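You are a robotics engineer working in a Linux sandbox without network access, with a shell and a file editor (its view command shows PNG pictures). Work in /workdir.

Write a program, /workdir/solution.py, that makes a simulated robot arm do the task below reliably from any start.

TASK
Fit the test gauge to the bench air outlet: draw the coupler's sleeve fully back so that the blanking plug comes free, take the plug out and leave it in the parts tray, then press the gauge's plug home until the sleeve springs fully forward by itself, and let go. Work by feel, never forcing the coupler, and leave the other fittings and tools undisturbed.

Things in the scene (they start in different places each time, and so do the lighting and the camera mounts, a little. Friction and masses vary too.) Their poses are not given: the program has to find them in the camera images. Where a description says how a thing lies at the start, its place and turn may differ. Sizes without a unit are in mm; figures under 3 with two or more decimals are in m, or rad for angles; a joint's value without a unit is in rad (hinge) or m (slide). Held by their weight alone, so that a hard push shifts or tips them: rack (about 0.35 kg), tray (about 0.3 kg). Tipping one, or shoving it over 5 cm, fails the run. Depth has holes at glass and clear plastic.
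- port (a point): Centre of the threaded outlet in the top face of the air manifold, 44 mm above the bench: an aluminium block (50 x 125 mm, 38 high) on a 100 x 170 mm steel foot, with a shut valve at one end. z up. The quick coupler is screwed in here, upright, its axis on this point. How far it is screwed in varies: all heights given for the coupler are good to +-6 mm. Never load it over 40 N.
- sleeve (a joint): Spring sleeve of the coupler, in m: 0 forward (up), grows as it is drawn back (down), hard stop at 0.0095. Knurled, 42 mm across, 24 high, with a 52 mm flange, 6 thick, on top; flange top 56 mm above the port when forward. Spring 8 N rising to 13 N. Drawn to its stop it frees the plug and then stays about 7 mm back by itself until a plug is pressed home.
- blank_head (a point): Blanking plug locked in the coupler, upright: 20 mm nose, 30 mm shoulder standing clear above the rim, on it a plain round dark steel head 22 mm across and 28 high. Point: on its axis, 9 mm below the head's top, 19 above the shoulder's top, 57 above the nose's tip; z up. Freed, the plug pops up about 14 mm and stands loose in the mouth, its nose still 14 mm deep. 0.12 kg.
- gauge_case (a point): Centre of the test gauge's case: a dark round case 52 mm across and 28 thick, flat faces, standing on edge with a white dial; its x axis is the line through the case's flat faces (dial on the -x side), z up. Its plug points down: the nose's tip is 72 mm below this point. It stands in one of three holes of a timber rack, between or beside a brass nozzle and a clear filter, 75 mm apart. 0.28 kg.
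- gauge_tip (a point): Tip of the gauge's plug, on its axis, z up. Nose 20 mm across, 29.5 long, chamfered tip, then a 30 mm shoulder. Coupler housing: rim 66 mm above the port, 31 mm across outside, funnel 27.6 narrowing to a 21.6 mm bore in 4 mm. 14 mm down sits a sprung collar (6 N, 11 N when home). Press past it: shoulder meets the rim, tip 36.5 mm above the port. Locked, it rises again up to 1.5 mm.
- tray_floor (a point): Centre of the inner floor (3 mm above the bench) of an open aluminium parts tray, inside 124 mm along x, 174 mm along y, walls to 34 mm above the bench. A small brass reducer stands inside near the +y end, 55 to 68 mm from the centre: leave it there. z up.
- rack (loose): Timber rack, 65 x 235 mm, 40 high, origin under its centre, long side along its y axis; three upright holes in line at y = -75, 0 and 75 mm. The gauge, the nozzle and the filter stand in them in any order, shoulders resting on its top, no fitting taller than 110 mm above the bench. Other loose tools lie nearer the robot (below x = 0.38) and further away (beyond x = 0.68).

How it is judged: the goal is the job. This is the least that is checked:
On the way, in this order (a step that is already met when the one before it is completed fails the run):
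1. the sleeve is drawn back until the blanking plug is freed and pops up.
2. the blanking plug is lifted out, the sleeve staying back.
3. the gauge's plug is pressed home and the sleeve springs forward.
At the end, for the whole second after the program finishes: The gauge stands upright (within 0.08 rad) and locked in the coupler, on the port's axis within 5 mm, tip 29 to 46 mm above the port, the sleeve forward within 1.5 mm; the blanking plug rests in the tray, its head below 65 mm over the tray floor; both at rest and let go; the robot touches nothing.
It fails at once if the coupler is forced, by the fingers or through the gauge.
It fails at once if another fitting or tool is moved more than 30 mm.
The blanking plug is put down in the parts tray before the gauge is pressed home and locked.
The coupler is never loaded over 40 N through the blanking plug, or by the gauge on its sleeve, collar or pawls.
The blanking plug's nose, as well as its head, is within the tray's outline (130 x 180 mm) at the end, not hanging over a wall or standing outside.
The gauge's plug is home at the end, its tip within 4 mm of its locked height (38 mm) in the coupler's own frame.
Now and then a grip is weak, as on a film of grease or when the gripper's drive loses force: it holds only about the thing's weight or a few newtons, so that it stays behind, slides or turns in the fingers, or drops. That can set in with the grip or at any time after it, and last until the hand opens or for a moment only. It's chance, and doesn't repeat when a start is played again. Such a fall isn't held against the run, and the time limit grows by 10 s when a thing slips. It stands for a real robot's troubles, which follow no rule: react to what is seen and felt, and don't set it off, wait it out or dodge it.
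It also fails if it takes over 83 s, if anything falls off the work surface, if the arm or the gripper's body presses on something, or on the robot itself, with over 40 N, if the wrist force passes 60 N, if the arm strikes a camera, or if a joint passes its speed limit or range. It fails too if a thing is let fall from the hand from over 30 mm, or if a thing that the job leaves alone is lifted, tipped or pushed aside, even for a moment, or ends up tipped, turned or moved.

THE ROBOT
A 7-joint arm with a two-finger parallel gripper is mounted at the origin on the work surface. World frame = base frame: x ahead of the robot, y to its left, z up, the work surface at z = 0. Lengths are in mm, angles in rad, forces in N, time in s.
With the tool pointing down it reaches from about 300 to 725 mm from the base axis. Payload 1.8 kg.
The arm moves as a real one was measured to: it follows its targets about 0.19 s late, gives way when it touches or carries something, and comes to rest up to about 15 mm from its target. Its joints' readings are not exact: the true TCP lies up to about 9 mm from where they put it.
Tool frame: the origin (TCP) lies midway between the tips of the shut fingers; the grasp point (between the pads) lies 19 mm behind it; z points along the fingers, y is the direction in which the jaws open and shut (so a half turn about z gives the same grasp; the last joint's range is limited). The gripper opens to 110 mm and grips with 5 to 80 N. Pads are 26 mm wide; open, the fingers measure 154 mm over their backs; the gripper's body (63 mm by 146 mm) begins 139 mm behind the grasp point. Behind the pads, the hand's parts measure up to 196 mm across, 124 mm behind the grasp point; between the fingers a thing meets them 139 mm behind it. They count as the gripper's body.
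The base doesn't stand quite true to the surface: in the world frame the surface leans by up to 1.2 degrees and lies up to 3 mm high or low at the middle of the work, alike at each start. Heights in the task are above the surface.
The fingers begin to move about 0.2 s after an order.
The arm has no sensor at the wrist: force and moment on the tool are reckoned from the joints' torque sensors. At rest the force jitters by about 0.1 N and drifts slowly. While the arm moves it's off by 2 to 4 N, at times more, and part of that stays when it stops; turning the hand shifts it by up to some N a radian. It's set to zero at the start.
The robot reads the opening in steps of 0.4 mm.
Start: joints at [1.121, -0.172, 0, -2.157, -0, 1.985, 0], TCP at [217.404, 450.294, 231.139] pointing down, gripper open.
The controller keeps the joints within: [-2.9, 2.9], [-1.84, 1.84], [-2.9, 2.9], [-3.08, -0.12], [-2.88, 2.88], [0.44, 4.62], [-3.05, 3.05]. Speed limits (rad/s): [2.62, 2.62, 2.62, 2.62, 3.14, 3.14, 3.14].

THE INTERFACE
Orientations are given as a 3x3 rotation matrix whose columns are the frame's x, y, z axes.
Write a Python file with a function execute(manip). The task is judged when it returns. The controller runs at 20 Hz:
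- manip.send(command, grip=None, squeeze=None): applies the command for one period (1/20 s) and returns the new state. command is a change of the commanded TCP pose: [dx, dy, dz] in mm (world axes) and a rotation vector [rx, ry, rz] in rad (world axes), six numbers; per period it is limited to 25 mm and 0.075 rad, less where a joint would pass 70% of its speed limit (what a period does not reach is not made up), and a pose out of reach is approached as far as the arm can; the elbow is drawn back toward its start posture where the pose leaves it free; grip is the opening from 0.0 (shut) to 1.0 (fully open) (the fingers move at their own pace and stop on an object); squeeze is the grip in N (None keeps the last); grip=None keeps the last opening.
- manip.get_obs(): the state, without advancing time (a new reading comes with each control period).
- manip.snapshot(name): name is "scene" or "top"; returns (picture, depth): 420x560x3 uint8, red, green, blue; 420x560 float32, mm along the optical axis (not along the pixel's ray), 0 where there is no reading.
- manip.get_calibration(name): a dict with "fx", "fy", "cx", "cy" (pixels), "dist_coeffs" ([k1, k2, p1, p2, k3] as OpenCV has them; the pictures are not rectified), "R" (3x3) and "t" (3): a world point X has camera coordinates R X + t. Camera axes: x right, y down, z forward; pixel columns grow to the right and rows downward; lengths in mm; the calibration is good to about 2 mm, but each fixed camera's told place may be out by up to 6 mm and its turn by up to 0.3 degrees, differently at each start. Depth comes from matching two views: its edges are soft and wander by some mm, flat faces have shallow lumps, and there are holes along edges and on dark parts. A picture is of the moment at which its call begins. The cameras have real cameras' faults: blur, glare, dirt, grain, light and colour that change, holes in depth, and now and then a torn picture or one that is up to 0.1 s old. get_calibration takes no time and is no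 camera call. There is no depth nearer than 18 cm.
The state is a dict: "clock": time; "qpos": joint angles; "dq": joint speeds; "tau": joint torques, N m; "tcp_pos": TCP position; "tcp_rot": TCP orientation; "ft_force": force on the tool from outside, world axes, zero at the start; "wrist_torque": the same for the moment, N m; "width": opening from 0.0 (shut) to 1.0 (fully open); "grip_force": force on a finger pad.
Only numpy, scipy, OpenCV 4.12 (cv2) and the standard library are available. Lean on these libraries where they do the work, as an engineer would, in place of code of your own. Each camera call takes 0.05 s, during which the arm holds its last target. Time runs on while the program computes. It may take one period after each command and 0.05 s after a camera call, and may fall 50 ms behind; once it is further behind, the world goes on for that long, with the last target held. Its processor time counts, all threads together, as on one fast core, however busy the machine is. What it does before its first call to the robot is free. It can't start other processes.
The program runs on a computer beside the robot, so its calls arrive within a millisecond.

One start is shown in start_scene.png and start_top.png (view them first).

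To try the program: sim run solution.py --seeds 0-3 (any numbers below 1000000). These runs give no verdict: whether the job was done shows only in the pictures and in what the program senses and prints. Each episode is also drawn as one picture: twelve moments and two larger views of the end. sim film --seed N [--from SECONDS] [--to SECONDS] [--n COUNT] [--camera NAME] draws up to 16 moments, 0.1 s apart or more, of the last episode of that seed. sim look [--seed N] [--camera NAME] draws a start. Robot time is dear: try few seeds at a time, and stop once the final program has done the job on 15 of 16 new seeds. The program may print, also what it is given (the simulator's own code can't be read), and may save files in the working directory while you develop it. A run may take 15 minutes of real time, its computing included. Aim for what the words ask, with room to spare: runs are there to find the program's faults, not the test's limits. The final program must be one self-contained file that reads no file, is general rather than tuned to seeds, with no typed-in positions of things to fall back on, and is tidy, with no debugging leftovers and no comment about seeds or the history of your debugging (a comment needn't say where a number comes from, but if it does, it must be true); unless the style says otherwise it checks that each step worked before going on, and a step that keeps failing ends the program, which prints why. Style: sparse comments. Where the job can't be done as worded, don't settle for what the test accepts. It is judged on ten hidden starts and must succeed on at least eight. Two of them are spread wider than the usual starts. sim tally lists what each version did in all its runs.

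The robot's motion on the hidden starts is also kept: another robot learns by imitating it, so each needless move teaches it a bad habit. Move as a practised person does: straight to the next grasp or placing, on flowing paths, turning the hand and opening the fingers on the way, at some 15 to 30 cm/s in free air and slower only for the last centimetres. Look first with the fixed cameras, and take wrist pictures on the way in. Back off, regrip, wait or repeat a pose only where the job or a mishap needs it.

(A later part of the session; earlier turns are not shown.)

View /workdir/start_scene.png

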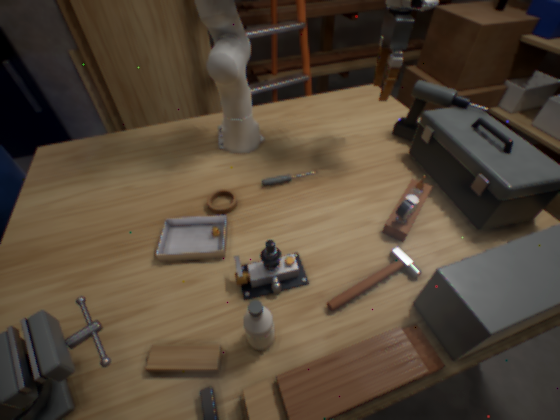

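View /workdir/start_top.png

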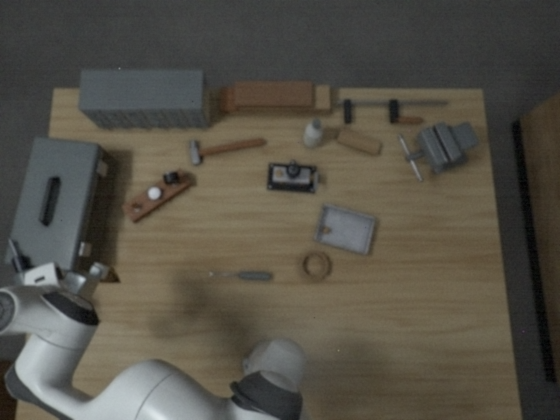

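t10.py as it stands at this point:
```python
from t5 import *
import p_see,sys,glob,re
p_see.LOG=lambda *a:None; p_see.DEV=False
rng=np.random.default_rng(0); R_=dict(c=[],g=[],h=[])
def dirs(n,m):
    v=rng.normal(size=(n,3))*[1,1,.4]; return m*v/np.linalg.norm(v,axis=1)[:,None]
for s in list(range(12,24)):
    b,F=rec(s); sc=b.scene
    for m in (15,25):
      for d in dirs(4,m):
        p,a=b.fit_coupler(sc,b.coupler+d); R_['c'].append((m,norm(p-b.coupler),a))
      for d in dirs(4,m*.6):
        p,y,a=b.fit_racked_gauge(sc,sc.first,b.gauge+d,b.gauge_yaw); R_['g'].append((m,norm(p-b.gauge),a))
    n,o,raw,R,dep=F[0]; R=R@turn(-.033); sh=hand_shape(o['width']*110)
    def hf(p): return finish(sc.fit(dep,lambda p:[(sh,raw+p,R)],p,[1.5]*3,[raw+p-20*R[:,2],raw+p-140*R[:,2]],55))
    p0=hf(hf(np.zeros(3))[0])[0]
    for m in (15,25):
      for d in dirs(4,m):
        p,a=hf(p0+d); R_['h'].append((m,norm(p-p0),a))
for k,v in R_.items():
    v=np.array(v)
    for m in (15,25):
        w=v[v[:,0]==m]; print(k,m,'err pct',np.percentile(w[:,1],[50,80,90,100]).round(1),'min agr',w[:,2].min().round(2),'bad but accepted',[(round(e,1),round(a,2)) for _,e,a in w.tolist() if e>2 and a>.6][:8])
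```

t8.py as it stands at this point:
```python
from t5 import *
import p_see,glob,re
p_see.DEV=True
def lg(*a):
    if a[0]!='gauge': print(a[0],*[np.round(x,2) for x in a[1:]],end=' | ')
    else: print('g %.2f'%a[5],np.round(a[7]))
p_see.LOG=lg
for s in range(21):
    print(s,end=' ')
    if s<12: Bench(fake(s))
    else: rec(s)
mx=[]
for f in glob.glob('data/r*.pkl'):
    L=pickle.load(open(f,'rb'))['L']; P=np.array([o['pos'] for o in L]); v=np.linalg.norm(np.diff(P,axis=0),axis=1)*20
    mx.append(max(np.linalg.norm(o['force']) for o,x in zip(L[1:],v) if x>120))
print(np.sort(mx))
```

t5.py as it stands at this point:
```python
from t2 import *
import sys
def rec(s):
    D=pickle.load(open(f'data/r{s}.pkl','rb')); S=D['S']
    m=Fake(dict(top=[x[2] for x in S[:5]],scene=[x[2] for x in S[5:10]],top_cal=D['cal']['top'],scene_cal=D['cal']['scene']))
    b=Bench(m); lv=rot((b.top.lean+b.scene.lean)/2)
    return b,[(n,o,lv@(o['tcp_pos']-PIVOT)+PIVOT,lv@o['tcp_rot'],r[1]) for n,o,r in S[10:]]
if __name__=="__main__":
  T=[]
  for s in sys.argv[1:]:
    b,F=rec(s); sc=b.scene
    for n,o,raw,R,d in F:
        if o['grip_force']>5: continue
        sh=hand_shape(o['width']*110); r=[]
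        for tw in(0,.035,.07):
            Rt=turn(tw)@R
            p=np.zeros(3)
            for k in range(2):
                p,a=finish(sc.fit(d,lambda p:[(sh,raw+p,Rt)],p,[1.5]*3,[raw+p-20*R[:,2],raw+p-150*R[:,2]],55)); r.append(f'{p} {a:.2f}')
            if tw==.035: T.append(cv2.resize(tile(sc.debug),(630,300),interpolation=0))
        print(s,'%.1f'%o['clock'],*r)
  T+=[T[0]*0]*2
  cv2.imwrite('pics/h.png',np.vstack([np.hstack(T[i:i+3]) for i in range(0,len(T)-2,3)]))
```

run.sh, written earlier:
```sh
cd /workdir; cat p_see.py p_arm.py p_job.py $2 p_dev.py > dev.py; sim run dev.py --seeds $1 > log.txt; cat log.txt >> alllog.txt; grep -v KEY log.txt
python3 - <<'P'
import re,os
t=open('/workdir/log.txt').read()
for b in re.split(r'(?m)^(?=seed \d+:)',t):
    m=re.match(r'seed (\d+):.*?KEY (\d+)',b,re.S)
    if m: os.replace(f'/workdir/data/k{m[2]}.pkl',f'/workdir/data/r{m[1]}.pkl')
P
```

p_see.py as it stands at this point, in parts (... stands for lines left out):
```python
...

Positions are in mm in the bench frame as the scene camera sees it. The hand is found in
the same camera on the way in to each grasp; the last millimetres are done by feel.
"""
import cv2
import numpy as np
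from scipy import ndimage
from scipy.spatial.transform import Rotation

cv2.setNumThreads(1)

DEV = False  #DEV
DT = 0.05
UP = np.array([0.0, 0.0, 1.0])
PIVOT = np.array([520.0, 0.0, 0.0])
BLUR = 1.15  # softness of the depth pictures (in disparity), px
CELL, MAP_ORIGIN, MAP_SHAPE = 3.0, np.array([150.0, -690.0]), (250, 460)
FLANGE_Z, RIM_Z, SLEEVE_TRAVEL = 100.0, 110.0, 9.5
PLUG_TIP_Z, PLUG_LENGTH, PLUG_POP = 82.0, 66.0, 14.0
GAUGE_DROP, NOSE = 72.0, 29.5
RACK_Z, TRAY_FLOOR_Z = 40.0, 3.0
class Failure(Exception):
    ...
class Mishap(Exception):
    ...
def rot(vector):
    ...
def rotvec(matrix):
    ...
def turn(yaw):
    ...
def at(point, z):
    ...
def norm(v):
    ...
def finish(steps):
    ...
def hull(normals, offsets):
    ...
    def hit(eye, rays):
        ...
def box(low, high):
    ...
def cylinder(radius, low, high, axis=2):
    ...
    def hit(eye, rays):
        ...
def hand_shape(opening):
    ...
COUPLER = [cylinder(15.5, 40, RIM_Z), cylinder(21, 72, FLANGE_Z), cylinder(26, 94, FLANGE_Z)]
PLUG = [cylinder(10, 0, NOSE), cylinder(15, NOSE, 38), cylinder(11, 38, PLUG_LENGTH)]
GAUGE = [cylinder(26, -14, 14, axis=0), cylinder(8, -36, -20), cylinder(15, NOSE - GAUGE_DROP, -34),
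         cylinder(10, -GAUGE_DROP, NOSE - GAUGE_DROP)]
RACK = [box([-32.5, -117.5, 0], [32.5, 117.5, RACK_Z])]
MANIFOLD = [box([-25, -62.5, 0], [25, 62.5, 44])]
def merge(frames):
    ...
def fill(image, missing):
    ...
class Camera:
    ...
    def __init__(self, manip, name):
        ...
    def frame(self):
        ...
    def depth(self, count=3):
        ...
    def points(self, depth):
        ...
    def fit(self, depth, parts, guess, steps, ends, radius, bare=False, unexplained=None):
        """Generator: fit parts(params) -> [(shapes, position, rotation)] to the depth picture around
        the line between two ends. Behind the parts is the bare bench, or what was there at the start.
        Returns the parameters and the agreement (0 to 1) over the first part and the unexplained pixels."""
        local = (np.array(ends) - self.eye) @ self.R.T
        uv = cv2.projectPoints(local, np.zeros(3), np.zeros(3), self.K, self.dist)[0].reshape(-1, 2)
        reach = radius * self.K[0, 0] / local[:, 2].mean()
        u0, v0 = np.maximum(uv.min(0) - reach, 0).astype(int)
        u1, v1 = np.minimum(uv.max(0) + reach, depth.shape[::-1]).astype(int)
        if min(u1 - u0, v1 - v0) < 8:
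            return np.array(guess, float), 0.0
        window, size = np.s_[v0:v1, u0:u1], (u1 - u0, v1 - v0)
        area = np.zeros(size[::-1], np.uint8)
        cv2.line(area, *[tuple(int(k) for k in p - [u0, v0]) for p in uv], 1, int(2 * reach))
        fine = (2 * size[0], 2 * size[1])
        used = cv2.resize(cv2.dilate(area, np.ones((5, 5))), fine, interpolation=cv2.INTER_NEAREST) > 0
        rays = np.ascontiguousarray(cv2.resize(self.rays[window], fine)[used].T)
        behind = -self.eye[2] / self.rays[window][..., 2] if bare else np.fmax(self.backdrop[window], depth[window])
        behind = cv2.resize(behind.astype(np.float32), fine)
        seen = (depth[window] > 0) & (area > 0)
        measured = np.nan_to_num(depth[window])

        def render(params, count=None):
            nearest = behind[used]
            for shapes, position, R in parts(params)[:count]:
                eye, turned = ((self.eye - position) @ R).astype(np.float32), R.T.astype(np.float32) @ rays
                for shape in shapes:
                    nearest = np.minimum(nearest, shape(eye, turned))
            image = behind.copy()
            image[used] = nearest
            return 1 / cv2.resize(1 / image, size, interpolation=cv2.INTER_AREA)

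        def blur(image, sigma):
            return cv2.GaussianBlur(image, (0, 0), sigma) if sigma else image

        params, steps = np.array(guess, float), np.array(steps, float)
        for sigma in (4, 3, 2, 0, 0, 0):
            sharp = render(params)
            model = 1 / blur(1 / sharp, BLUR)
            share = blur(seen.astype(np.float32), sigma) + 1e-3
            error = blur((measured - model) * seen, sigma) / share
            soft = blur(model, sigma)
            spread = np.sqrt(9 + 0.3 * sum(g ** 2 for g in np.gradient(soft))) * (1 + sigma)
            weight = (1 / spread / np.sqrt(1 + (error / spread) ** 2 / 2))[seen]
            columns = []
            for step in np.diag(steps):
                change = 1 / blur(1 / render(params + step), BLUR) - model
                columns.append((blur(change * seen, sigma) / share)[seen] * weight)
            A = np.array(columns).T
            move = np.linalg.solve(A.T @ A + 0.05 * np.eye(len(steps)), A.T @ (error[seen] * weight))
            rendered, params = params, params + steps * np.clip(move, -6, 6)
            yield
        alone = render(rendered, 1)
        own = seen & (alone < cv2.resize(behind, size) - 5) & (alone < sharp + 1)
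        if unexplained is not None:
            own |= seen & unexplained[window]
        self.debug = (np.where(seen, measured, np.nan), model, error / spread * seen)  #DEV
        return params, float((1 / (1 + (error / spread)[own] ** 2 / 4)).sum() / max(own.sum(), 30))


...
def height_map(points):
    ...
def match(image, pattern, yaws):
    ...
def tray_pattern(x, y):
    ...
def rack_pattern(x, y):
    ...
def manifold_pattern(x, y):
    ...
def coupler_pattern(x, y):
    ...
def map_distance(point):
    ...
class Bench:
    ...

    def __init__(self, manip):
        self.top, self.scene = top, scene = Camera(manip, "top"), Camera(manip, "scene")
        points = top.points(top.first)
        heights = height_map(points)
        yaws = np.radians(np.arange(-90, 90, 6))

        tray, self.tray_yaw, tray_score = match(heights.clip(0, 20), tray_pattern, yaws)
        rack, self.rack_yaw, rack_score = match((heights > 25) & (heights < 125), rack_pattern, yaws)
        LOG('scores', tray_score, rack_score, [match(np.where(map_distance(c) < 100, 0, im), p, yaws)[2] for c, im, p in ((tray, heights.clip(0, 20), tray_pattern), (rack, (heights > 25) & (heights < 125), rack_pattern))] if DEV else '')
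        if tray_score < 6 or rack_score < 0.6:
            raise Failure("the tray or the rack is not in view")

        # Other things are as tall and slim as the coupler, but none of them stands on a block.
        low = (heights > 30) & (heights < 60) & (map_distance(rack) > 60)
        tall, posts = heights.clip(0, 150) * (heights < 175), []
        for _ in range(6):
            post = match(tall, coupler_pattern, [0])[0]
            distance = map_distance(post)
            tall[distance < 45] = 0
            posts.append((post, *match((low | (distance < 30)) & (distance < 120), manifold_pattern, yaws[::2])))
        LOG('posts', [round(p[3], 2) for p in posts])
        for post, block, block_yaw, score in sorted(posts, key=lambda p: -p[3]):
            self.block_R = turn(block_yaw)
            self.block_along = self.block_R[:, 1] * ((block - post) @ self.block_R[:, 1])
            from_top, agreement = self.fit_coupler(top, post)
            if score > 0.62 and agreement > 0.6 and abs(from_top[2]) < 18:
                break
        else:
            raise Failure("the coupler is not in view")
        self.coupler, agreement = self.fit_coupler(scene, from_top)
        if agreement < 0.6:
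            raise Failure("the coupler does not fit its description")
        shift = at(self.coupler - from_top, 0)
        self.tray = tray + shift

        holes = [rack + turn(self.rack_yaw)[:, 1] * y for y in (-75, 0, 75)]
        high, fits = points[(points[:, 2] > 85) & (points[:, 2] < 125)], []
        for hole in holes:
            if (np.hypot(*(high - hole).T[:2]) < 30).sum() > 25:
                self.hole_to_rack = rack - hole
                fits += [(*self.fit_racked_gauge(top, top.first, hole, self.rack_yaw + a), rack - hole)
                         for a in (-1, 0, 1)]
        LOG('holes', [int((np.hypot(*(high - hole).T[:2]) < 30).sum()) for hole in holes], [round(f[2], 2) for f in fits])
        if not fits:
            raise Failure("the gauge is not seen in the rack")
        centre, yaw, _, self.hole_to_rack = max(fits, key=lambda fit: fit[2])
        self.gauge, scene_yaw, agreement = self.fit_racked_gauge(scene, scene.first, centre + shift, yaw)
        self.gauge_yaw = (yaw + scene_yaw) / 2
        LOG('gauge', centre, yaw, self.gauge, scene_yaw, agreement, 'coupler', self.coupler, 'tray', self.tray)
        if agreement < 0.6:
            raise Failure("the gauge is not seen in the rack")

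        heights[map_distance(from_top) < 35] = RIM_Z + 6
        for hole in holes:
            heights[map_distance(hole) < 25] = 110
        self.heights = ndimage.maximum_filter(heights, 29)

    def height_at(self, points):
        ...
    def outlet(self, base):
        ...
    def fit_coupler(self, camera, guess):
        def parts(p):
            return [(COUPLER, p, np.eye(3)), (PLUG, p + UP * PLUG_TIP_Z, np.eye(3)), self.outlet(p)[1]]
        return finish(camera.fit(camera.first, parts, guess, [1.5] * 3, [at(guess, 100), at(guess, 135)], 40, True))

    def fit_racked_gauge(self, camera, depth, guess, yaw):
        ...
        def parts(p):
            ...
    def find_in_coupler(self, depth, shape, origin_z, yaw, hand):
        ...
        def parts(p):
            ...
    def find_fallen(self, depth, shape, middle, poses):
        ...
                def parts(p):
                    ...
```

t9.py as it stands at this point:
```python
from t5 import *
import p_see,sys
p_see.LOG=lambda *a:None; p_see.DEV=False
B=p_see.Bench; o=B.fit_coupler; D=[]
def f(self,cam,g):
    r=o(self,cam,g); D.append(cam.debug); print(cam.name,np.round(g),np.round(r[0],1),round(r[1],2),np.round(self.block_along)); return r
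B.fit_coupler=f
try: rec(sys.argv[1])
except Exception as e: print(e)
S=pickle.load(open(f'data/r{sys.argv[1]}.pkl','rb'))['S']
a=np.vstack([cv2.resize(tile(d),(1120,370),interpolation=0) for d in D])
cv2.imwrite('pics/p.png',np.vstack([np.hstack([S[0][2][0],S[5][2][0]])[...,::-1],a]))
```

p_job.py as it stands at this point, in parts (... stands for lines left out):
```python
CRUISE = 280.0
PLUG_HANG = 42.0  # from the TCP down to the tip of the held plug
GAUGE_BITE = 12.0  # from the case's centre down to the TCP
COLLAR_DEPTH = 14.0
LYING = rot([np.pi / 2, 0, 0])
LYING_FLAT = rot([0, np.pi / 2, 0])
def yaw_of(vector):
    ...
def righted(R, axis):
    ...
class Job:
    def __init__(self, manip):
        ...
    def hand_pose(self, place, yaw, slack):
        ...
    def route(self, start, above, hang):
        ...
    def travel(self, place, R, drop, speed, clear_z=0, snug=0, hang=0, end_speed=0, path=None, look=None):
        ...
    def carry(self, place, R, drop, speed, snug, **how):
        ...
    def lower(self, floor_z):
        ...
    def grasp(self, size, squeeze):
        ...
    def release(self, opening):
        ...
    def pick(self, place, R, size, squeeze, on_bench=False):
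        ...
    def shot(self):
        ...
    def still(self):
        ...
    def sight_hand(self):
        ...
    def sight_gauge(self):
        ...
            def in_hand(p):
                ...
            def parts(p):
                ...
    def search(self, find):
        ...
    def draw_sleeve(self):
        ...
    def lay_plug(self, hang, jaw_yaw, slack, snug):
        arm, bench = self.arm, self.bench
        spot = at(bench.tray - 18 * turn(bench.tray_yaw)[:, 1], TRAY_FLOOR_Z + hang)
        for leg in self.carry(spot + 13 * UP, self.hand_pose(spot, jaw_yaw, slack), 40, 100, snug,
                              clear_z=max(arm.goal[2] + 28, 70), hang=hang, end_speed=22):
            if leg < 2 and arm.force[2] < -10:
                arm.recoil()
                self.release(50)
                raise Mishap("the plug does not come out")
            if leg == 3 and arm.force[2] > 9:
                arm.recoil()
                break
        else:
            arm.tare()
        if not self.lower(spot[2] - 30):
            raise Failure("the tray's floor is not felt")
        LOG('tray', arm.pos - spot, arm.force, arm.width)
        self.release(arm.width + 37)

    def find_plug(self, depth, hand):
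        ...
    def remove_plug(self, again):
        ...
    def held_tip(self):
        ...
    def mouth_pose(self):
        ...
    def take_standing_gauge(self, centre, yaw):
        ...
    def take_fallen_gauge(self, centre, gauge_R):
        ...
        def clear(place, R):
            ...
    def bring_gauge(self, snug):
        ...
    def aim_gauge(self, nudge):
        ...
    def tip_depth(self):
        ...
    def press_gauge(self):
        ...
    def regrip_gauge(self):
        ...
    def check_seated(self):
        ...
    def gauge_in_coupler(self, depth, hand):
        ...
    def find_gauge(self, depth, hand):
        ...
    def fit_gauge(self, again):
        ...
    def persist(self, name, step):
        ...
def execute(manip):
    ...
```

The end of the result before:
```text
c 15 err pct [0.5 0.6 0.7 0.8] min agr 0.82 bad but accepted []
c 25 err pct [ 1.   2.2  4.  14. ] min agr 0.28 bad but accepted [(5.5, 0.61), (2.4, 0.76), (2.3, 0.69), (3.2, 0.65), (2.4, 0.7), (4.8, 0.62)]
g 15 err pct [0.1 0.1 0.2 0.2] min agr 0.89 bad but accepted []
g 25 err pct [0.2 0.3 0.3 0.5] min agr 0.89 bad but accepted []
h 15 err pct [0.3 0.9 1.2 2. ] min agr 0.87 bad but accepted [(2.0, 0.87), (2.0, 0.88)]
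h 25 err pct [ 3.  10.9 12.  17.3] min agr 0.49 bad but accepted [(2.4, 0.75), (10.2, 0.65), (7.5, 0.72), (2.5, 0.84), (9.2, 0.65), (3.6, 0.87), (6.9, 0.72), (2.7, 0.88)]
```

```bash
cd /workdir && cp p_see.py p_see.bak && python3 - <<'P'
def sub(f,a,b):
    s=open(f).read(); assert s.count(a)==1,(f,a); open(f,'w').write(s.replace(a,b))
sub('p_see.py',"""        for sigma in (4, 3, 2, 0, 0, 0):
            sharp""","""        sigmas, repeats = [4, 3, 2, 0, 0, 0], 6
        while sigmas:
            sigma = sigmas.pop(0)
            sharp""")
sub('p_see.py',"""np.clip(move, -6, 6)
            yield
""","""np.clip(move, -6, 6)
            if repeats and abs(move).max() > (2.5 if sigmas else 0.5):
                sigmas, repeats = [sigma] + sigmas, repeats - 1
            yield
""")
sub('p_see.py',"""        return finish(camera.fit(camera.first, parts, guess, [1.5] * 3, [at(guess, 100), at(guess, 135)], 40, True))
""","""        for radius in (55, 40):
            guess, agreement = finish(camera.fit(camera.first, parts, guess, [1.5] * 3,
                                                 [at(guess, 100), at(guess, 135)], radius, True))
        return guess, agreement
""")
P
python3 t10.py; python3 t9.py 105; python3 t8.py 2>&1 | sed 's/scores[^|]*|//; s/holes.*| g/g/; s/candidate//g'
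```

```text
c 15 err pct [0.  0.  0.1 0.4] min agr 0.85 bad but accepted []
c 25 err pct [0.  0.1 0.1 0.4] min agr 0.85 bad but accepted []
g 15 err pct [0.1 0.1 0.2 0.3] min agr 0.89 bad but accepted []
g 25 err pct [0.2 0.3 0.3 0.6] min agr 0.89 bad but accepted []
h 15 err pct [0.2 0.4 0.5 0.6] min agr 0.9 bad but accepted []
h 25 err pct [ 0.4  0.6  0.7 68.5] min agr 0.05 bad but accepted []
top [432. 279.   0.] [431.5 275.4   0.8] 0.9 [-0.  0.  0.]
scene [431. 275.   1.] [411.7 266.   -2.1] 0.91 [-0.  0.  0.]
0  posts [0.88 0.43 0.41 0.43 0.47 0.45] | g 0.93 [650.  -3.  -5.]
1  posts [0.52 0.74 0.57 0.46 0.49 0.49] | g 0.91 [ 549. -428.   -4.]
2  posts [0.56 0.42 0.88 0.45 0.44 0.52] | g 0.94 [599. -12.   0.]
3  posts [0.48 0.42 0.88 0.42 0.45 0.46] | g 0.94 [ 514. -411.    4.]
4  posts [0.49 0.83 0.41 0.41 0.49 0.43] | g 0.93 [628. -67.  -4.]
5  posts [0.51 0.76 0.42 0.42 0.45 0.48] | g 0.95 [604. 382.   3.]
6  posts [0.59 0.73 0.49 0.51 0.47 0.49] | g 0.94 [531. 387.  -7.]
7  posts [0.47 0.42 0.86 0.51 0.52 0.49] | g 0.93 [431.  55.  -3.]
8  posts [0.46 0.42 0.8  0.44 0.45 0.46] | g 0.95 [ 526. -293.   -3.]
9  posts [0.48 0.86 0.44 0.47 0.51 0.42] | g 0.93 [431. -74.  -5.]
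10  posts [0.82 0.42 0.41 0.41 0.42 0.44] | g 0.91 [535. -81.   4.]
11  posts [0.55 0.82 0.42 0.43 0.45 0.46] | g 0.89 [ 494. -343.    2.]
12  posts [0.85 0.45 0.42 0.51 0.44 0.5 ] | g 0.94 [599. 103.  -2.]
13  posts [0.49 0.8  0.42 0.48 0.48 0.45] | g 0.94 [554. -86.  -2.]
14  posts [0.48 0.87 0.43 0.46 0.47 0.55] | g 0.94 [ 414. -358.   -5.]
15  posts [0.86 0.42 0.53 0.44 0.48 0.48] | g 0.94 [ 459. -356.    2.]
16  posts [0.88 0.45 0.55 0.44 0.41 0.46] | g 0.93 [598. -46.   2.]
17  posts [0.5  0.87 0.42 0.44 0.44 0.46] | g 0.91 [ 484. -386.   -8.]
18  posts [0.58 0.82 0.48 0.47 0.48 0.42] | g 0.93 [ 570. -391.   -8.]
19  posts [0.78 0.46 0.49 0.42 0.53 0.5 ] | g 0.91 [ 581. -354.   -2.]
20  posts [0.51 0.82 0.44 0.46 0.45 0.45] | g 0.89 [ 606. -334.    2.]
Traceback (most recent call last):
  File "/workdir/t8.py", line 14, in <module>
    L=pickle.load(open(f,'rb'))['L']; P=np.array([o['pos'] for o in L]); v=np.linalg.norm(np.diff(P,axis=0),axis=1)*20
                                                                           ~~~~~~~~~~~~~~^^^^^^^^^^^^^^^^^^^^^^^^^^
numpy.exceptions.AxisError: axis 1 is out of bounds for array of dimension 1
```

```bash
cd /workdir && cat > i_look.py <<'P'

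DEV = True
def execute(manip):
    try:
        b = Bench(manip)
        print('OK')
    except Failure as f:
        print('FAIL', f)
P
sed -i "s/^        if agreement < 0.6:\n            raise Failure(\"the coupler does/&/" p_see.py
python3 - <<'P'
s=open('/workdir/p_see.py').read()
s=s.replace("""        self.coupler, agreement = self.fit_coupler(scene, from_top)
""","""        LOG('top', from_top, agreement)
        self.coupler, agreement = self.fit_coupler(scene, from_top)
        LOG('scene', self.coupler - from_top, agreement)
""")
open('/workdir/p_see.py','w').write(s)
P
bash run.sh 200-219 i_look.py | grep -v "peaks\|printed\|drawn" | sed 's/^ *[0-9.]* //; s/ran (.*//' | tr '\n' ' ' | sed 's/seed/\nseed/g'
```

```text

seed 200:  scores 8.73 0.96 [4.910057544708252, 0.49132660031318665] posts [0.49, 0.44, 0.87, 0.47, 0.41, 0.43] top [ 438.92 -324.     -5.69] 0.86 scene [4.01 3.81 0.49] 0.94 holes [117, 0, 0] [0.88, 0.88, 0.88] gauge [433.1  172.88  82.5 ] -0.01 [439.37 178.42  82.5 ] -0.02 0.93 coupler [ 442.93 -320.19   -5.19] tray [490.01 -89.19   0.  ] OK 
seed 201:  scores 11.64 0.93 [4.897613048553467, 0.510527491569519] posts [0.48, 0.8, 0.43, 0.44, 0.75, 0.54] top [ 590.39 -388.52   -6.08] 0.91 scene [ 1.13 -1.38 -1.83] 0.91 holes [0, 126, 0] [0.92, 0.92, 0.92] gauge [430.32  -4.69  82.5 ] 0.33 [431.21  -7.92  82.5 ] 0.26 0.94 coupler [ 591.53 -389.9    -7.91] tray [559.13 211.62   0.  ] OK 
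seed 202:  scores 11.24 0.95 [5.342992305755615, 0.45595771074295044] posts [0.79, 0.41, 0.44, 0.43, 0.45, 0.49] top [ 434.17 -287.66   -1.41] 0.9 scene [ 1.26 -0.66 -3.89] 0.79 holes [0, 0, 149] [0.87, 0.87, 0.87] gauge [556.     1.44  82.5 ] -0.55 [557.14   1.22  82.5 ] -0.48 0.93 coupler [ 435.43 -288.32   -5.3 ] tray [418.26 356.34   0.  ] OK 
seed 203:  scores 10.85 0.95 [5.7815446853637695, 0.4808596670627594] posts [0.79, 0.49, 0.44, 0.47, 0.42, 0.46] top [ 514.32 -294.04   -0.33] 0.96 scene [  5.13 -14.06  -1.69] 0.92 holes [124, 0, 0] [0.91, 0.91, 0.91] gauge [499.52  51.23  82.5 ] -0.04 [509.11  39.45  82.5 ] -0.14 0.94 coupler [ 519.45 -308.1    -2.02] tray [491.13 393.94   0.  ] OK 
seed 204:  scores 12.18 0.87 [6.133429050445557, 0.49844223260879517] posts [0.75, 0.42, 0.47, 0.45, 0.47, 0.47] top [505.85 412.94   3.7 ] 0.91 scene [ 0.37  0.12 -2.12] 0.91 holes [0, 127, 0] [0.95, 0.96, 0.96] gauge [585.58  69.82  82.5 ] 0.51 [583.36  70.74  82.5 ] 0.27 0.94 coupler [506.22 413.06   1.58] tray [ 528.37 -389.88    0.  ] OK 
seed 205:  scores 9.15 0.96 [5.837843894958496, 0.5078293085098267] posts [0.53, 0.78, 0.43, 0.49, 0.45, 0.47] top [593.24 265.33   3.71] 0.93 scene [-2.94  0.05  0.65] 0.93 holes [103, 0, 0] [0.89, 0.89, 0.9] gauge [ 433.89 -291.9    82.5 ] 0.07 [ 430.79 -299.12   82.5 ] 0.01 0.95 coupler [590.3  265.38   4.36] tray [471.06  54.05   0.  ] OK 
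seed 206:  scores 8.9 0.93 [7.303814888000488, 0.4525371193885803] posts [0.78, 0.43, 0.43, 0.49, 0.44, 0.45] top [463.95 345.48   3.83] 0.91 scene [ 0.38 -1.04 -5.61] 0.91 holes [0, 0, 108] [0.89, 0.89, 0.89] gauge [486.17 134.64  82.5 ] -0.1 [485.91 132.13  82.5 ] -0.02 0.92 coupler [464.33 344.44  -1.78] tray [ 438.38 -370.04    0.  ] OK 
seed 207:  scores 12.24 0.93 [4.298694610595703, 0.4853784441947937] posts [0.87, 0.43, 0.44, 0.46, 0.5, 0.66] top [623.38  65.4   -3.02] 0.89 scene [ 2.64 -2.56 -0.7 ] 0.91 holes [0, 109, 0] [0.91, 0.91, 0.91] gauge [ 490.55 -221.02   82.5 ] 0.23 [ 491.84 -219.26   82.5 ] 0.16 0.92 coupler [626.02  62.83  -3.72] tray [593.64 369.44   0.  ] OK 
seed 208:  scores 10.75 0.96 [4.6285576820373535, 0.47549691796302795] posts [0.54, 0.82, 0.42, 0.45, 0.44, 0.49] top [ 484.83 -347.12    2.42] 0.9 scene [ 2.45  3.03 -0.92] 0.89 holes [0, 122, 0] [0.89, 0.89, 0.89] gauge [464.91 -95.24  82.5 ] -0.35 [470.91 -89.73  82.5 ] -0.27 0.94 coupler [ 487.28 -344.08    1.5 ] tray [539.45 384.03   0.  ] OK 
seed 209:  scores 10.96 0.95 [5.3229217529296875, 0.47096937894821167] posts [0.48, 0.79, 0.42, 0.43, 0.43, 0.42] top [578.64  11.91  -4.  ] 0.91 scene [-3.34  9.24  3.08] 0.95 holes [0, 0, 116] [0.94, 0.94, 0.94] gauge [ 529.29 -203.57   82.5 ] 0.31 [ 529.22 -197.5    82.5 ] 0.39 0.97 coupler [575.3   21.16  -0.92] tray [404.66 246.24   0.  ] OK 
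seed 210:  scores 10.3 0.95 [4.880465984344482, 0.45905163884162903] posts [0.48, 0.85, 0.42, 0.46, 0.42, 0.41] top [629.33 182.32  -5.56] 0.92 scene [-2.44 13.51 -2.13] 0.92 holes [120, 0, 0] [0.9, 0.9, 0.9] gauge [462.95 -39.61  82.5 ] 0.33 [461.06 -27.3   82.5 ] 0.27 0.93 coupler [626.89 195.83  -7.69] tray [ 501.56 -223.49    0.  ] OK 
seed 211:  scores 9.88 0.93 [5.140920639038086, 0.4647930860519409] posts [0.48, 0.83, 0.44, 0.42, 0.44, 0.45] top [ 445.56 -358.57   -3.29] 0.9 scene [ 2.38 -2.79  5.43] 0.9 holes [0, 116, 0] [0.94, 0.94, 0.91] gauge [565.8  286.24  82.5 ] -0.21 [568.23 285.77  82.5 ] -0.23 0.94 coupler [ 447.93 -361.36    2.14] tray [530.38  48.21   0.  ] OK 
seed 212:  scores 12.0 0.98 [5.289300918579102, 0.4795449376106262] posts [0.44, 0.42, 0.81, 0.43, 0.45, 0.47] top [ 521.62 -271.1     4.13] 0.92 scene [-5.12  1.76 -1.49] 0.92 holes [138, 0, 0] [0.94, 0.94, 0.83] gauge [543.41 -91.56  82.5 ] 0.18 [538.85 -88.8   82.5 ] 0.2 0.91 coupler [ 516.5  -269.34    2.63] tray [549.88 367.76   0.  ] OK 
seed 213:  scores 9.19 0.96 [5.04029655456543, 0.5037744045257568] posts [0.53, 0.81, 0.44, 0.46, 0.5, 0.49] top [614.05 351.01   1.67] 0.8 scene [  8.55 -12.12   3.01] 0.92 holes [0, 0, 115] [0.93, 0.93, 0.93] gauge [ 429.56 -149.28   82.5 ] -0.03 [ 436.61 -154.4    82.5 ] 0.01 0.93 coupler [622.59 338.89   4.68] tray [419.55  86.88   0.  ] OK 
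seed 214:  scores 11.04 0.96 [4.875556945800781, 0.4516216218471527] posts [0.46, 0.85, 0.42, 0.42, 0.42, 0.49] top [521.96   4.49  -0.17] 0.92 scene [3.15 0.39 2.01] 0.93 holes [110, 0, 0] [0.92, 0.92, 0.92] gauge [ 529.38 -393.21   82.5 ] 0.31 [ 537.07 -394.08   82.5 ] 0.38 0.93 coupler [525.12   4.88   1.84] tray [576.15 252.39   0.  ] OK 
seed 215:  scores 8.76 0.87 [5.303469181060791, 0.4913505017757416] posts [0.47, 0.42, 0.77, 0.44, 0.46, 0.43] top [ 515.43 -280.38    1.22] 0.91 scene [5.01 5.21 1.07] 0.92 holes [0, 0, 124] [0.88, 0.88, 0.88] gauge [544.68 398.98  82.5 ] 0.28 [550.29 401.18  82.5 ] 0.48 0.93 coupler [ 520.44 -275.17    2.28] tray [506.01  20.21   0.  ] OK 
seed 216:  scores 8.56 0.93 [5.898680686950684, 0.4875554144382477] posts [0.55, 0.74, 0.42, 0.44, 0.48, 0.53] top [537.94 350.34  -0.49] 0.83 scene [-1.4  -9.44 -1.1 ] 0.88 holes [0, 112, 0] [0.89, 0.89, 0.89] gauge [ 545.14 -104.13   82.5 ] -0.53 [ 542.37 -110.68   82.5 ] -0.5 0.94 coupler [536.54 340.9   -1.59] tray [ 352.6  -249.44    0.  ] OK 
seed 217:  scores 11.77 0.96 [5.71537446975708, 0.4603496491909027] posts [0.62, 0.84, 0.45, 0.48, 0.51, 0.5] top [472.55  71.08   2.7 ] 0.85 scene [-0.23 -2.02  0.65] 0.93 holes [111, 0, 0] [0.91, 0.91, 0.91] gauge [495.   264.35  82.5 ] -0.34 [498.38 263.75  82.5 ] -0.45 0.93 coupler [472.32  69.06   3.35] tray [ 605.77 -371.02    0.  ] OK 
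seed 218:  scores 12.39 0.95 [4.6816205978393555, 0.45412933826446533] posts [0.47, 0.42, 0.45, 0.8, 0.46, 0.47] top [ 566.68 -395.29   -4.89] 0.87 scene [-0.33 10.03  1.94] 0.92 holes [0, 123, 0] [0.88, 0.88, 0.88] gauge [516.5 -91.4  82.5] -0.37 [516.52 -81.34  82.5 ] -0.23 0.94 coupler [ 566.35 -385.27   -2.95] tray [581.67 376.03   0.  ] OK 
seed 219:  scores 11.08 0.92 [4.739949703216553, 0.4851493537425995] posts [0.58, 0.85, 0.42, 0.43, 0.45, 0.53] top [517.04 -81.34  -3.29] 0.94 scene [ 2.55 -1.7  -2.41] 0.91 holes [0, 126, 0] [0.9, 0.91, 0.91] gauge [613.15 238.77  82.5 ] 0.58 [617.6  237.97  82.5 ] 0.5 0.92 coupler [519.59 -83.04  -5.7 ] tray [ 578.55 -424.7     0.  ] OK run
```

```bash
cd /workdir && cat > t11.py <<'P'
from t5 import *
import p_see
p_see.LOG=lambda *a:None; p_see.DEV=False
T=[]
for s in list(range(200,220)):
    b,_=rec(s); h=height_map(b.top.points(b.top.first)); yaws=np.radians(np.arange(-90,90,6))
    im=cv2.applyColorMap((h.clip(0,80)*3).astype(np.uint8),cv2.COLORMAP_TURBO)
    c,y,sc=match(h.clip(0,20),tray_pattern,yaws); c2,y2,sc2=match(np.where(map_distance(c)<100,0,h.clip(0,20)),tray_pattern,yaws)
    for cc,yy,col in((c,y,(255,255,255)),(c2,y2,(255,0,255))):
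        P=cc[:2]+np.array([[63,88],[-63,88],[-63,-88],[63,-88]])@turn(yy)[:2,:2].T
        cv2.polylines(im,[((P-MAP_ORIGIN)/CELL)[:,::-1].round().astype(np.int32)],True,col,1)
    cv2.putText(im,f'{s} {sc:.1f} {sc2:.1f}',(5,15),0,.5,(255,255,255)); T.append(im)
cv2.imwrite('pics/p.png',np.vstack([np.hstack(T[i:i+4]) for i in range(0,20,4)]))
P
python3 t11.py
```

View /workdir/pics/p.png

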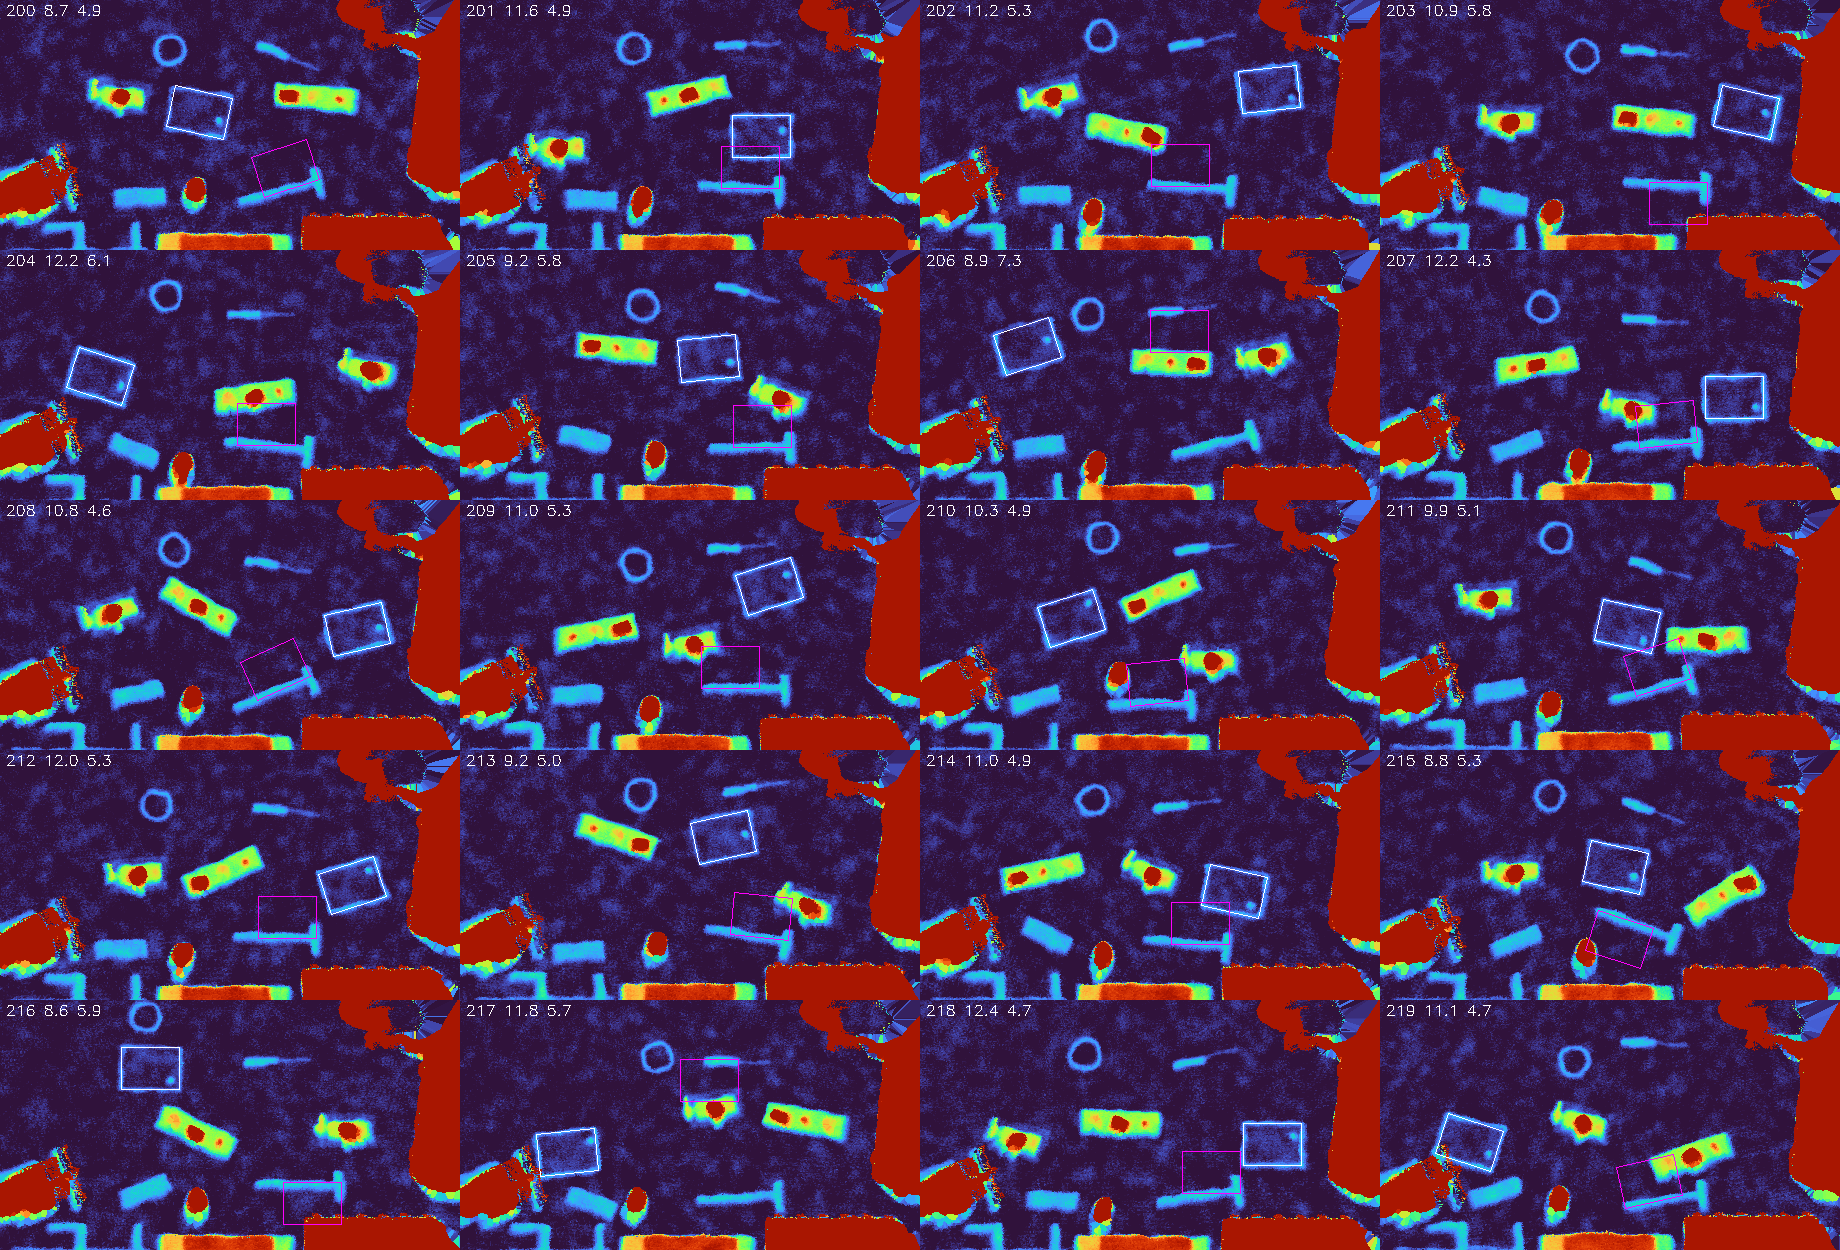

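```bash
cd /workdir && cat > t12.py <<'P'
from t5 import *
import p_see
p_see.LOG=lambda *a:None; p_see.DEV=False
yaws=np.radians(np.arange(-90,90,6)); M=[]
for s in list(range(200,220))+list(range(12,24))+[105]:
    b,_=rec(s); pts=b.top.points(b.top.first); h=height_map(pts)
    r=[]
    for im in (h.clip(0,20), h.clip(0,20)*(ndimage.maximum_filter(h,9)<40), h.clip(0,12)*(ndimage.maximum_filter(h,9)<40)):
        c,y,sc=match(im,tray_pattern,yaws); r+=[sc,match(np.where(map_distance(c)<100,0,im),tray_pattern,yaws)[2]]
    M.append(r)
    spot=b.tray-18*turn(b.tray_yaw)[:,1]; P=b.scene.points(b.scene.first); out=[]
    for name,c,z0 in(('tray',spot,45),('cpl',b.coupler,115),('gauge',b.gauge,115)):
        d=np.hypot(*(P-c).T[:2]); o=[int(np.min(d[(P[:,2]>z)&(d>40*(name!='tray'))],initial=999)) for z in (z0,z0+40,z0+80,z0+120)]
        if o[0]<110: out.append((name,o))
    print(s,out)
M=np.array(M); print(M.min(0),M.max(0),(M[:,0::2]/M[:,1::2]).min(0))
P
python3 t12.py
```

```text
200 []
201 []
202 []
203 []
204 [('tray', [103, 103, 159, 533]), ('cpl', [42, 135, 200, 200])]
205 []
206 []
207 []
208 []
209 []
210 []
211 []
212 [('cpl', [40, 259, 457, 457])]
213 []
214 []
215 []
216 []
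217 [('tray', [74, 74, 127, 593]), ('cpl', [41, 345, 356, 356])]
218 []
219 [('tray', [44, 44, 98, 598])]
12 []
13 []
14 []
15 []
16 []
17 []
18 []
19 []
20 []
21 []
22 [('cpl', [41, 174, 271, 272])]
23 []
105 [('tray', [68, 68, 126, 572])]
[8.56 4.3  8.56 4.1  6.16 2.48] [12.39  7.3  12.39  5.85  8.61  3.45] [1.22 1.57 2.11]
```

```bash
cd /workdir && python3 - <<'P'
def sub(f,a,b):
    s=open(f).read(); assert s.count(a)==1,(f,a); open(f,'w').write(s.replace(a,b))
sub('p_see.py',"""        tray, self.tray_yaw, tray_score = match(heights.clip(0, 20), tray_pattern, yaws)
""","""        walls = heights.clip(0, 12) * (ndimage.maximum_filter(heights, 9) < 40)
        tray, self.tray_yaw, tray_score = match(walls, tray_pattern, yaws)
""")
sub('p_see.py',"(tray, heights.clip(0, 20), tray_pattern)","(tray, walls, tray_pattern)")
sub('p_see.py',"tray_score < 6 or","tray_score < 4 or")
sub('p_see.py',"for _ in range(6):\n            post","for _ in range(8):\n            post")
sub('p_see.py',"""        self.tray = tray + shift
""","""        self.tray = tray + shift

        # The plug goes clear of the reducer, and if need be away from what looms beside the tray.
        looming = MAP_ORIGIN + CELL * np.argwhere(heights > 60)
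        spots = np.array([tray + turn(self.tray_yaw) @ [x, y, 0] for y in (-18, -35, 0) for x in (0, -20, 20)])
        room, nearest = KDTree(looming).query(spots[:, :2])
        best = np.argmax(room.clip(max=100))
        self.spot, self.spot_obstacle = spots[best] + shift, looming[nearest[best]] - spots[best, :2]
        LOG('spot', best, room)
""")
sub('p_see.py',"from scipy.spatial.transform","from scipy.spatial import KDTree\nfrom scipy.spatial.transform")
sub('p_job.py',"""        spot = at(bench.tray - 18 * turn(bench.tray_yaw)[:, 1], TRAY_FLOOR_Z + hang)
""","""        spot = at(bench.spot, TRAY_FLOOR_Z + hang)
        if norm(bench.spot_obstacle) < 100:
            jaw_yaw, slack = yaw_of(bench.spot_obstacle) + np.pi / 2, 0.3
""")
P
cat > t13.py <<'P'
from t5 import *
import p_see
p_see.DEV=False
def lg(*a):
    if a[0]=='spot' and (a[1] or a[2][0]<100): print(s,a[1],a[2].round())
p_see.LOG=lg
for s in list(range(200,220))+list(range(12,24))+[105]: rec(s)
for s in range(12): Bench(fake(s))
P
python3 t13.py; bash run.sh 219; bash run.sh 105; bash run.sh 201
```

```text
217 7 [ 78.  90.  69.  64.  77.  53.  93. 104.  86.]
219 7 [53. 68. 40. 42. 59. 27. 66. 80. 57.]
105 7 [65. 77. 57. 51. 66. 41. 81. 91. 74.]
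4 7 [73. 82. 69. 57. 68. 52. 90. 97. 82.]
seed 219: ran (31.15 s, 0.35 s of it while the program computed)
  peaks (forces smoothed over 0.04 s; joint_speed as a share of its limit): {'wrist_N': 20.37, 'joint_speed': 0.31}
  printed:
    0.57 scores 6.35 0.92 
    0.69 posts [0.58, 0.85, 0.42, 0.43, 0.45, 0.53, 0.71, 0.42]
    0.69 top [517.04 -81.34  -3.29] 0.94
    0.74 scene [ 2.55 -1.7  -2.41] 0.91
    0.74 spot 7 [53.02 67.81 40.41 41.67 59.21 26.79 66.41 79.8  56.85]
    0.74 holes [0, 126, 0] [0.9, 0.91, 0.91]
    0.79 gauge [613.15 238.77  82.5 ] 0.58 [617.6  237.97  82.5 ] 0.5 0.92 coupler [519.59 -83.04  -5.7 ] tray [ 575.55 -424.7     0.  ]
    5.94 hand [-2.28  7.82  0.43] 0.92 [0. 0. 0.]
    6.44 near [-1.25  0.64 16.68] 48.53
    7.79 sleeve 2.86 -7.16 [-2.56  0.66 20.89] [ 1.15 -0.29 -7.16]
    8.19 eased [ 1.15 -0.23 -3.84] [-0.07  0.1   0.69]
    9.79 grasp 19.79 6.51 [519.42 -82.61 132.82] [ 0.34  0.03 -0.72]
    9.79 felt [-0.41  0.22 -0.52]
    The grip is weak: taking it anew.
    10.84 grasp 17.55 25.0 [519.41 -82.64 132.81] [0.12 0.23 0.41]
    14.99 tray [ 1.19 -0.72 -0.2 ] [-0.78  0.65  3.28] 17.55
    19.44 hand [-4.57  5.89 -4.7 ] 0.92 [-2.28  7.82 -2.91]
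    20.29 at pick [ 0.08 -0.72  2.2 ]
    21.04 grasp 25.76 49.51 [617.52 237.88  71.18] [-0.3  -0.15  2.42]
    24.79 held [-1.86  7.27 -2.44  0.8   2.48 -0.02] 0.87 [ 0.49 -0.47 -0.47]
    25.09 over rim [ 0.52  0.18 -9.78] -15.77
    27.54 locked 28.57 [-1.03  0.92 18.41] [-2.1 -0.7]
    27.94 eased 26.3 [1.39 0.58 0.77]
    29.79 in coupler? [ 1.01 -0.82 -7.58  0.05] 0.93
    The gauge is fitted and the plug is in the tray.
seed 219 drawn, picture: /workdir/pics/film_79_219.png
1 run
seed 105: ran (28.88 s, 0.48 s of it while the program computed)
  peaks (forces smoothed over 0.04 s; joint_speed as a share of its limit): {'wrist_N': 20.68, 'joint_speed': 0.27}
  printed:
    0.55 scores 6.16 0.92 
    0.76 posts [0.83, 0.44, 0.46, 0.47, 0.42, 0.72, 0.44, 0.42]
    0.81 top [431.48 275.37   0.76] 0.9
    0.86 scene [-19.75  -9.33  -2.9 ] 0.91
    0.86 spot 7 [64.97 77.48 56.91 51.37 66.49 40.7  80.78 91.14 74.45]
    0.86 holes [0, 118, 0] [0.88, 0.88, 0.88]
    0.91 gauge [600.46 -46.56  82.5 ] -0.29 [587.26 -56.39  82.5 ] -0.44 0.94 coupler [411.74 266.04  -2.14] tray [ 532.25 -423.33    0.  ]
    3.41 hand [-9.89  1.15 -1.85] 0.9 [0. 0. 0.]
    3.91 near [-1.93 -0.04 19.14] 48.53
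    5.31 sleeve 0.18 -10.26 [-1.63 -1.18 21.54] [ -0.73   0.12 -10.26]
    5.76 eased [-0.44 -0.24 -6.62] [0.27 0.24 0.18]
    7.36 grasp 19.04 24.83 [412.29 265.4  136.23] [ 1.35 -0.24  0.56]
    7.36 felt [-0.16  0.83 -0.37]
    12.66 tray [ 1.44 -1.29  0.74] [-1.64  1.69  1.3 ] 19.04
    17.16 hand [-7.14  2.7   5.09] 0.92 [-9.89  1.15 -2.09]
    17.86 at pick [0.15 0.18 2.32]
    18.61 grasp 26.13 49.66 [587.2  -57.24  71.13] [-0.49  0.56  3.34]
    22.51 held [-10.16   0.58   1.52  -1.55  -7.72   0.03] 0.86 [-0.63  0.14 -3.6 ]
    22.81 over rim [  0.36  -0.05 -12.86] -18.86
    25.26 locked 27.05 [-1.79 -1.96 19.76] [-0.48  3.02]
    25.66 eased 24.84 [ 1.05  0.5  -0.1 ]
    27.51 in coupler? [-0.05 -1.32 -3.3  -0.02] 0.88
    The gauge is fitted and the plug is in the tray.
seed 105 drawn, picture: /workdir/pics/film_80_105.png
1 run
seed 201: ran (29.77 s, 0.37 s of it while the program computed)
  peaks (forces smoothed over 0.04 s; joint_speed as a share of its limit): {'wrist_N': 21.14, 'joint_speed': 0.36}
  printed:
    0.57 scores 8.61 0.93 
    0.69 posts [0.48, 0.8, 0.43, 0.44, 0.75, 0.54, 0.45, 0.44]
    0.69 top [ 590.39 -388.52   -6.08] 0.91
    0.69 scene [ 1.13 -1.38 -1.83] 0.91
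    0.74 spot 0 [205.52 195.13 217.25 191.6  180.42 204.14 220.72 211.09 216.53]
    0.74 holes [0, 126, 0] [0.92, 0.92, 0.92]
    0.74 gauge [430.32  -4.69  82.5 ] 0.33 [431.21  -7.92  82.5 ] 0.26 0.94 coupler [ 591.53 -389.9    -7.91] tray [559.13 211.62   0.  ]
    5.54 hand [ 1.39  6.68 -3.84] 0.94 [0. 0. 0.]
    6.04 near [ 0.8   1.11 25.73] 48.53
    7.54 sleeve 1.37 -9.25 [-2.31  2.1  20.44] [ 0.46  0.19 -9.25]
    7.99 eased [ 0.65  0.08 -6.25] [ 0.   -0.73  1.28]
    9.59 grasp 18.67 25.0 [ 591.17 -389.6   130.5 ] [-0.46  0.23 -0.35]
    9.59 felt [-0.45  0.14 -0.4 ]
    14.74 tray [ 1.52 -0.62 -3.86] [-0.92 -0.15  3.37] 18.67
    17.74 hand [-0.93  5.68 -4.59] 0.91 [ 1.39  6.68 -5.09]
    18.54 at pick [ 0.06 -0.43  2.3 ]
    19.29 grasp 25.76 49.99 [431.38  -8.27  71.16] [ 0.57 -0.09 -1.24]
    23.19 held [ 2.02  6.7  -3.34 -0.25  4.1   0.01] 0.84 [ 0.32 -0.54 -1.76]
    23.79 over rim [-0.83  0.27 -2.38] -8.38
    26.19 locked 29.52 [-0.78  0.9  18.88] [-0.19  0.88]
    26.54 eased 27.23 [ 0.69 -0.83 -3.05]
    28.39 in coupler? [ 0.75  0.91 -5.79  0.1 ] 0.93
    The gauge is fitted and the plug is in the tray.
seed 201 drawn, picture: /workdir/pics/film_81_201.png
1 run
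```

```bash
cd /workdir && python3 - <<'P'
def sub(f,a,b):
    s=open(f).read(); assert s.count(a)==1,(f,a); open(f,'w').write(s.replace(a,b))
sub('p_see.py',"""        holes = [rack + turn(self.rack_yaw)[:, 1] * y for y in (-75, 0, 75)]
        high,""","""        high,""")
sub('p_see.py',"""        # Other things are as tall and slim as the coupler, but none of them stands on a block.
        low = (heights > 30) & (heights < 60) & (map_distance(rack) > 60)
        tall, posts = heights.clip(0, 150) * (heights < 175), []
""","""        holes = [rack + turn(self.rack_yaw)[:, 1] * y for y in (-75, 0, 75)]
        from_holes = np.min([map_distance(hole) for hole in holes], axis=0)

        # Other things are as tall and slim as the coupler, but outside the rack none stands on a block.
        low = (heights > 30) & (heights < 60) & (from_holes > 50)
        tall, posts = heights.clip(0, 150) * (heights < 175) * (from_holes > 40), []
""")
sub('p_see.py',"""        for hole in holes:
            heights[map_distance(hole) < 25] = 110
""","""        heights[from_holes < 25] = 110
""")
sub('p_see.py',"""is not in view")

        holes =""","""is not in view")
        holes =""")
P
cat > t13.py <<'P'
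from t5 import *
import p_see
p_see.DEV=False; R=[]
def lg(*a):
    if a[0]=='posts': R.append(sorted(a[1])[::-1][:2]+[np.argmax(a[1])])
    if a[0]=='scene': R[-1]+=[a[2],norm(a[1])]
    if a[0]=='gauge': R[-1]+=[a[5]]
p_see.LOG=lg
for s in list(range(200,220))+list(range(12,24))+[105]: rec(s)
for s in range(12): Bench(fake(s))
print(len(R),np.min(R,0),np.max(R,0))
P
python3 t13.py; sim film --seed 219 --from 12.5 --to 17 --n 8
```

```text
45 [0.73 0.45 0.   0.79 1.58 0.89] [ 0.88  0.63  3.    0.95 22.03  0.97]
picture: /workdir/pics/part_2_219.png
```

View /workdir/pics/part_2_219.png

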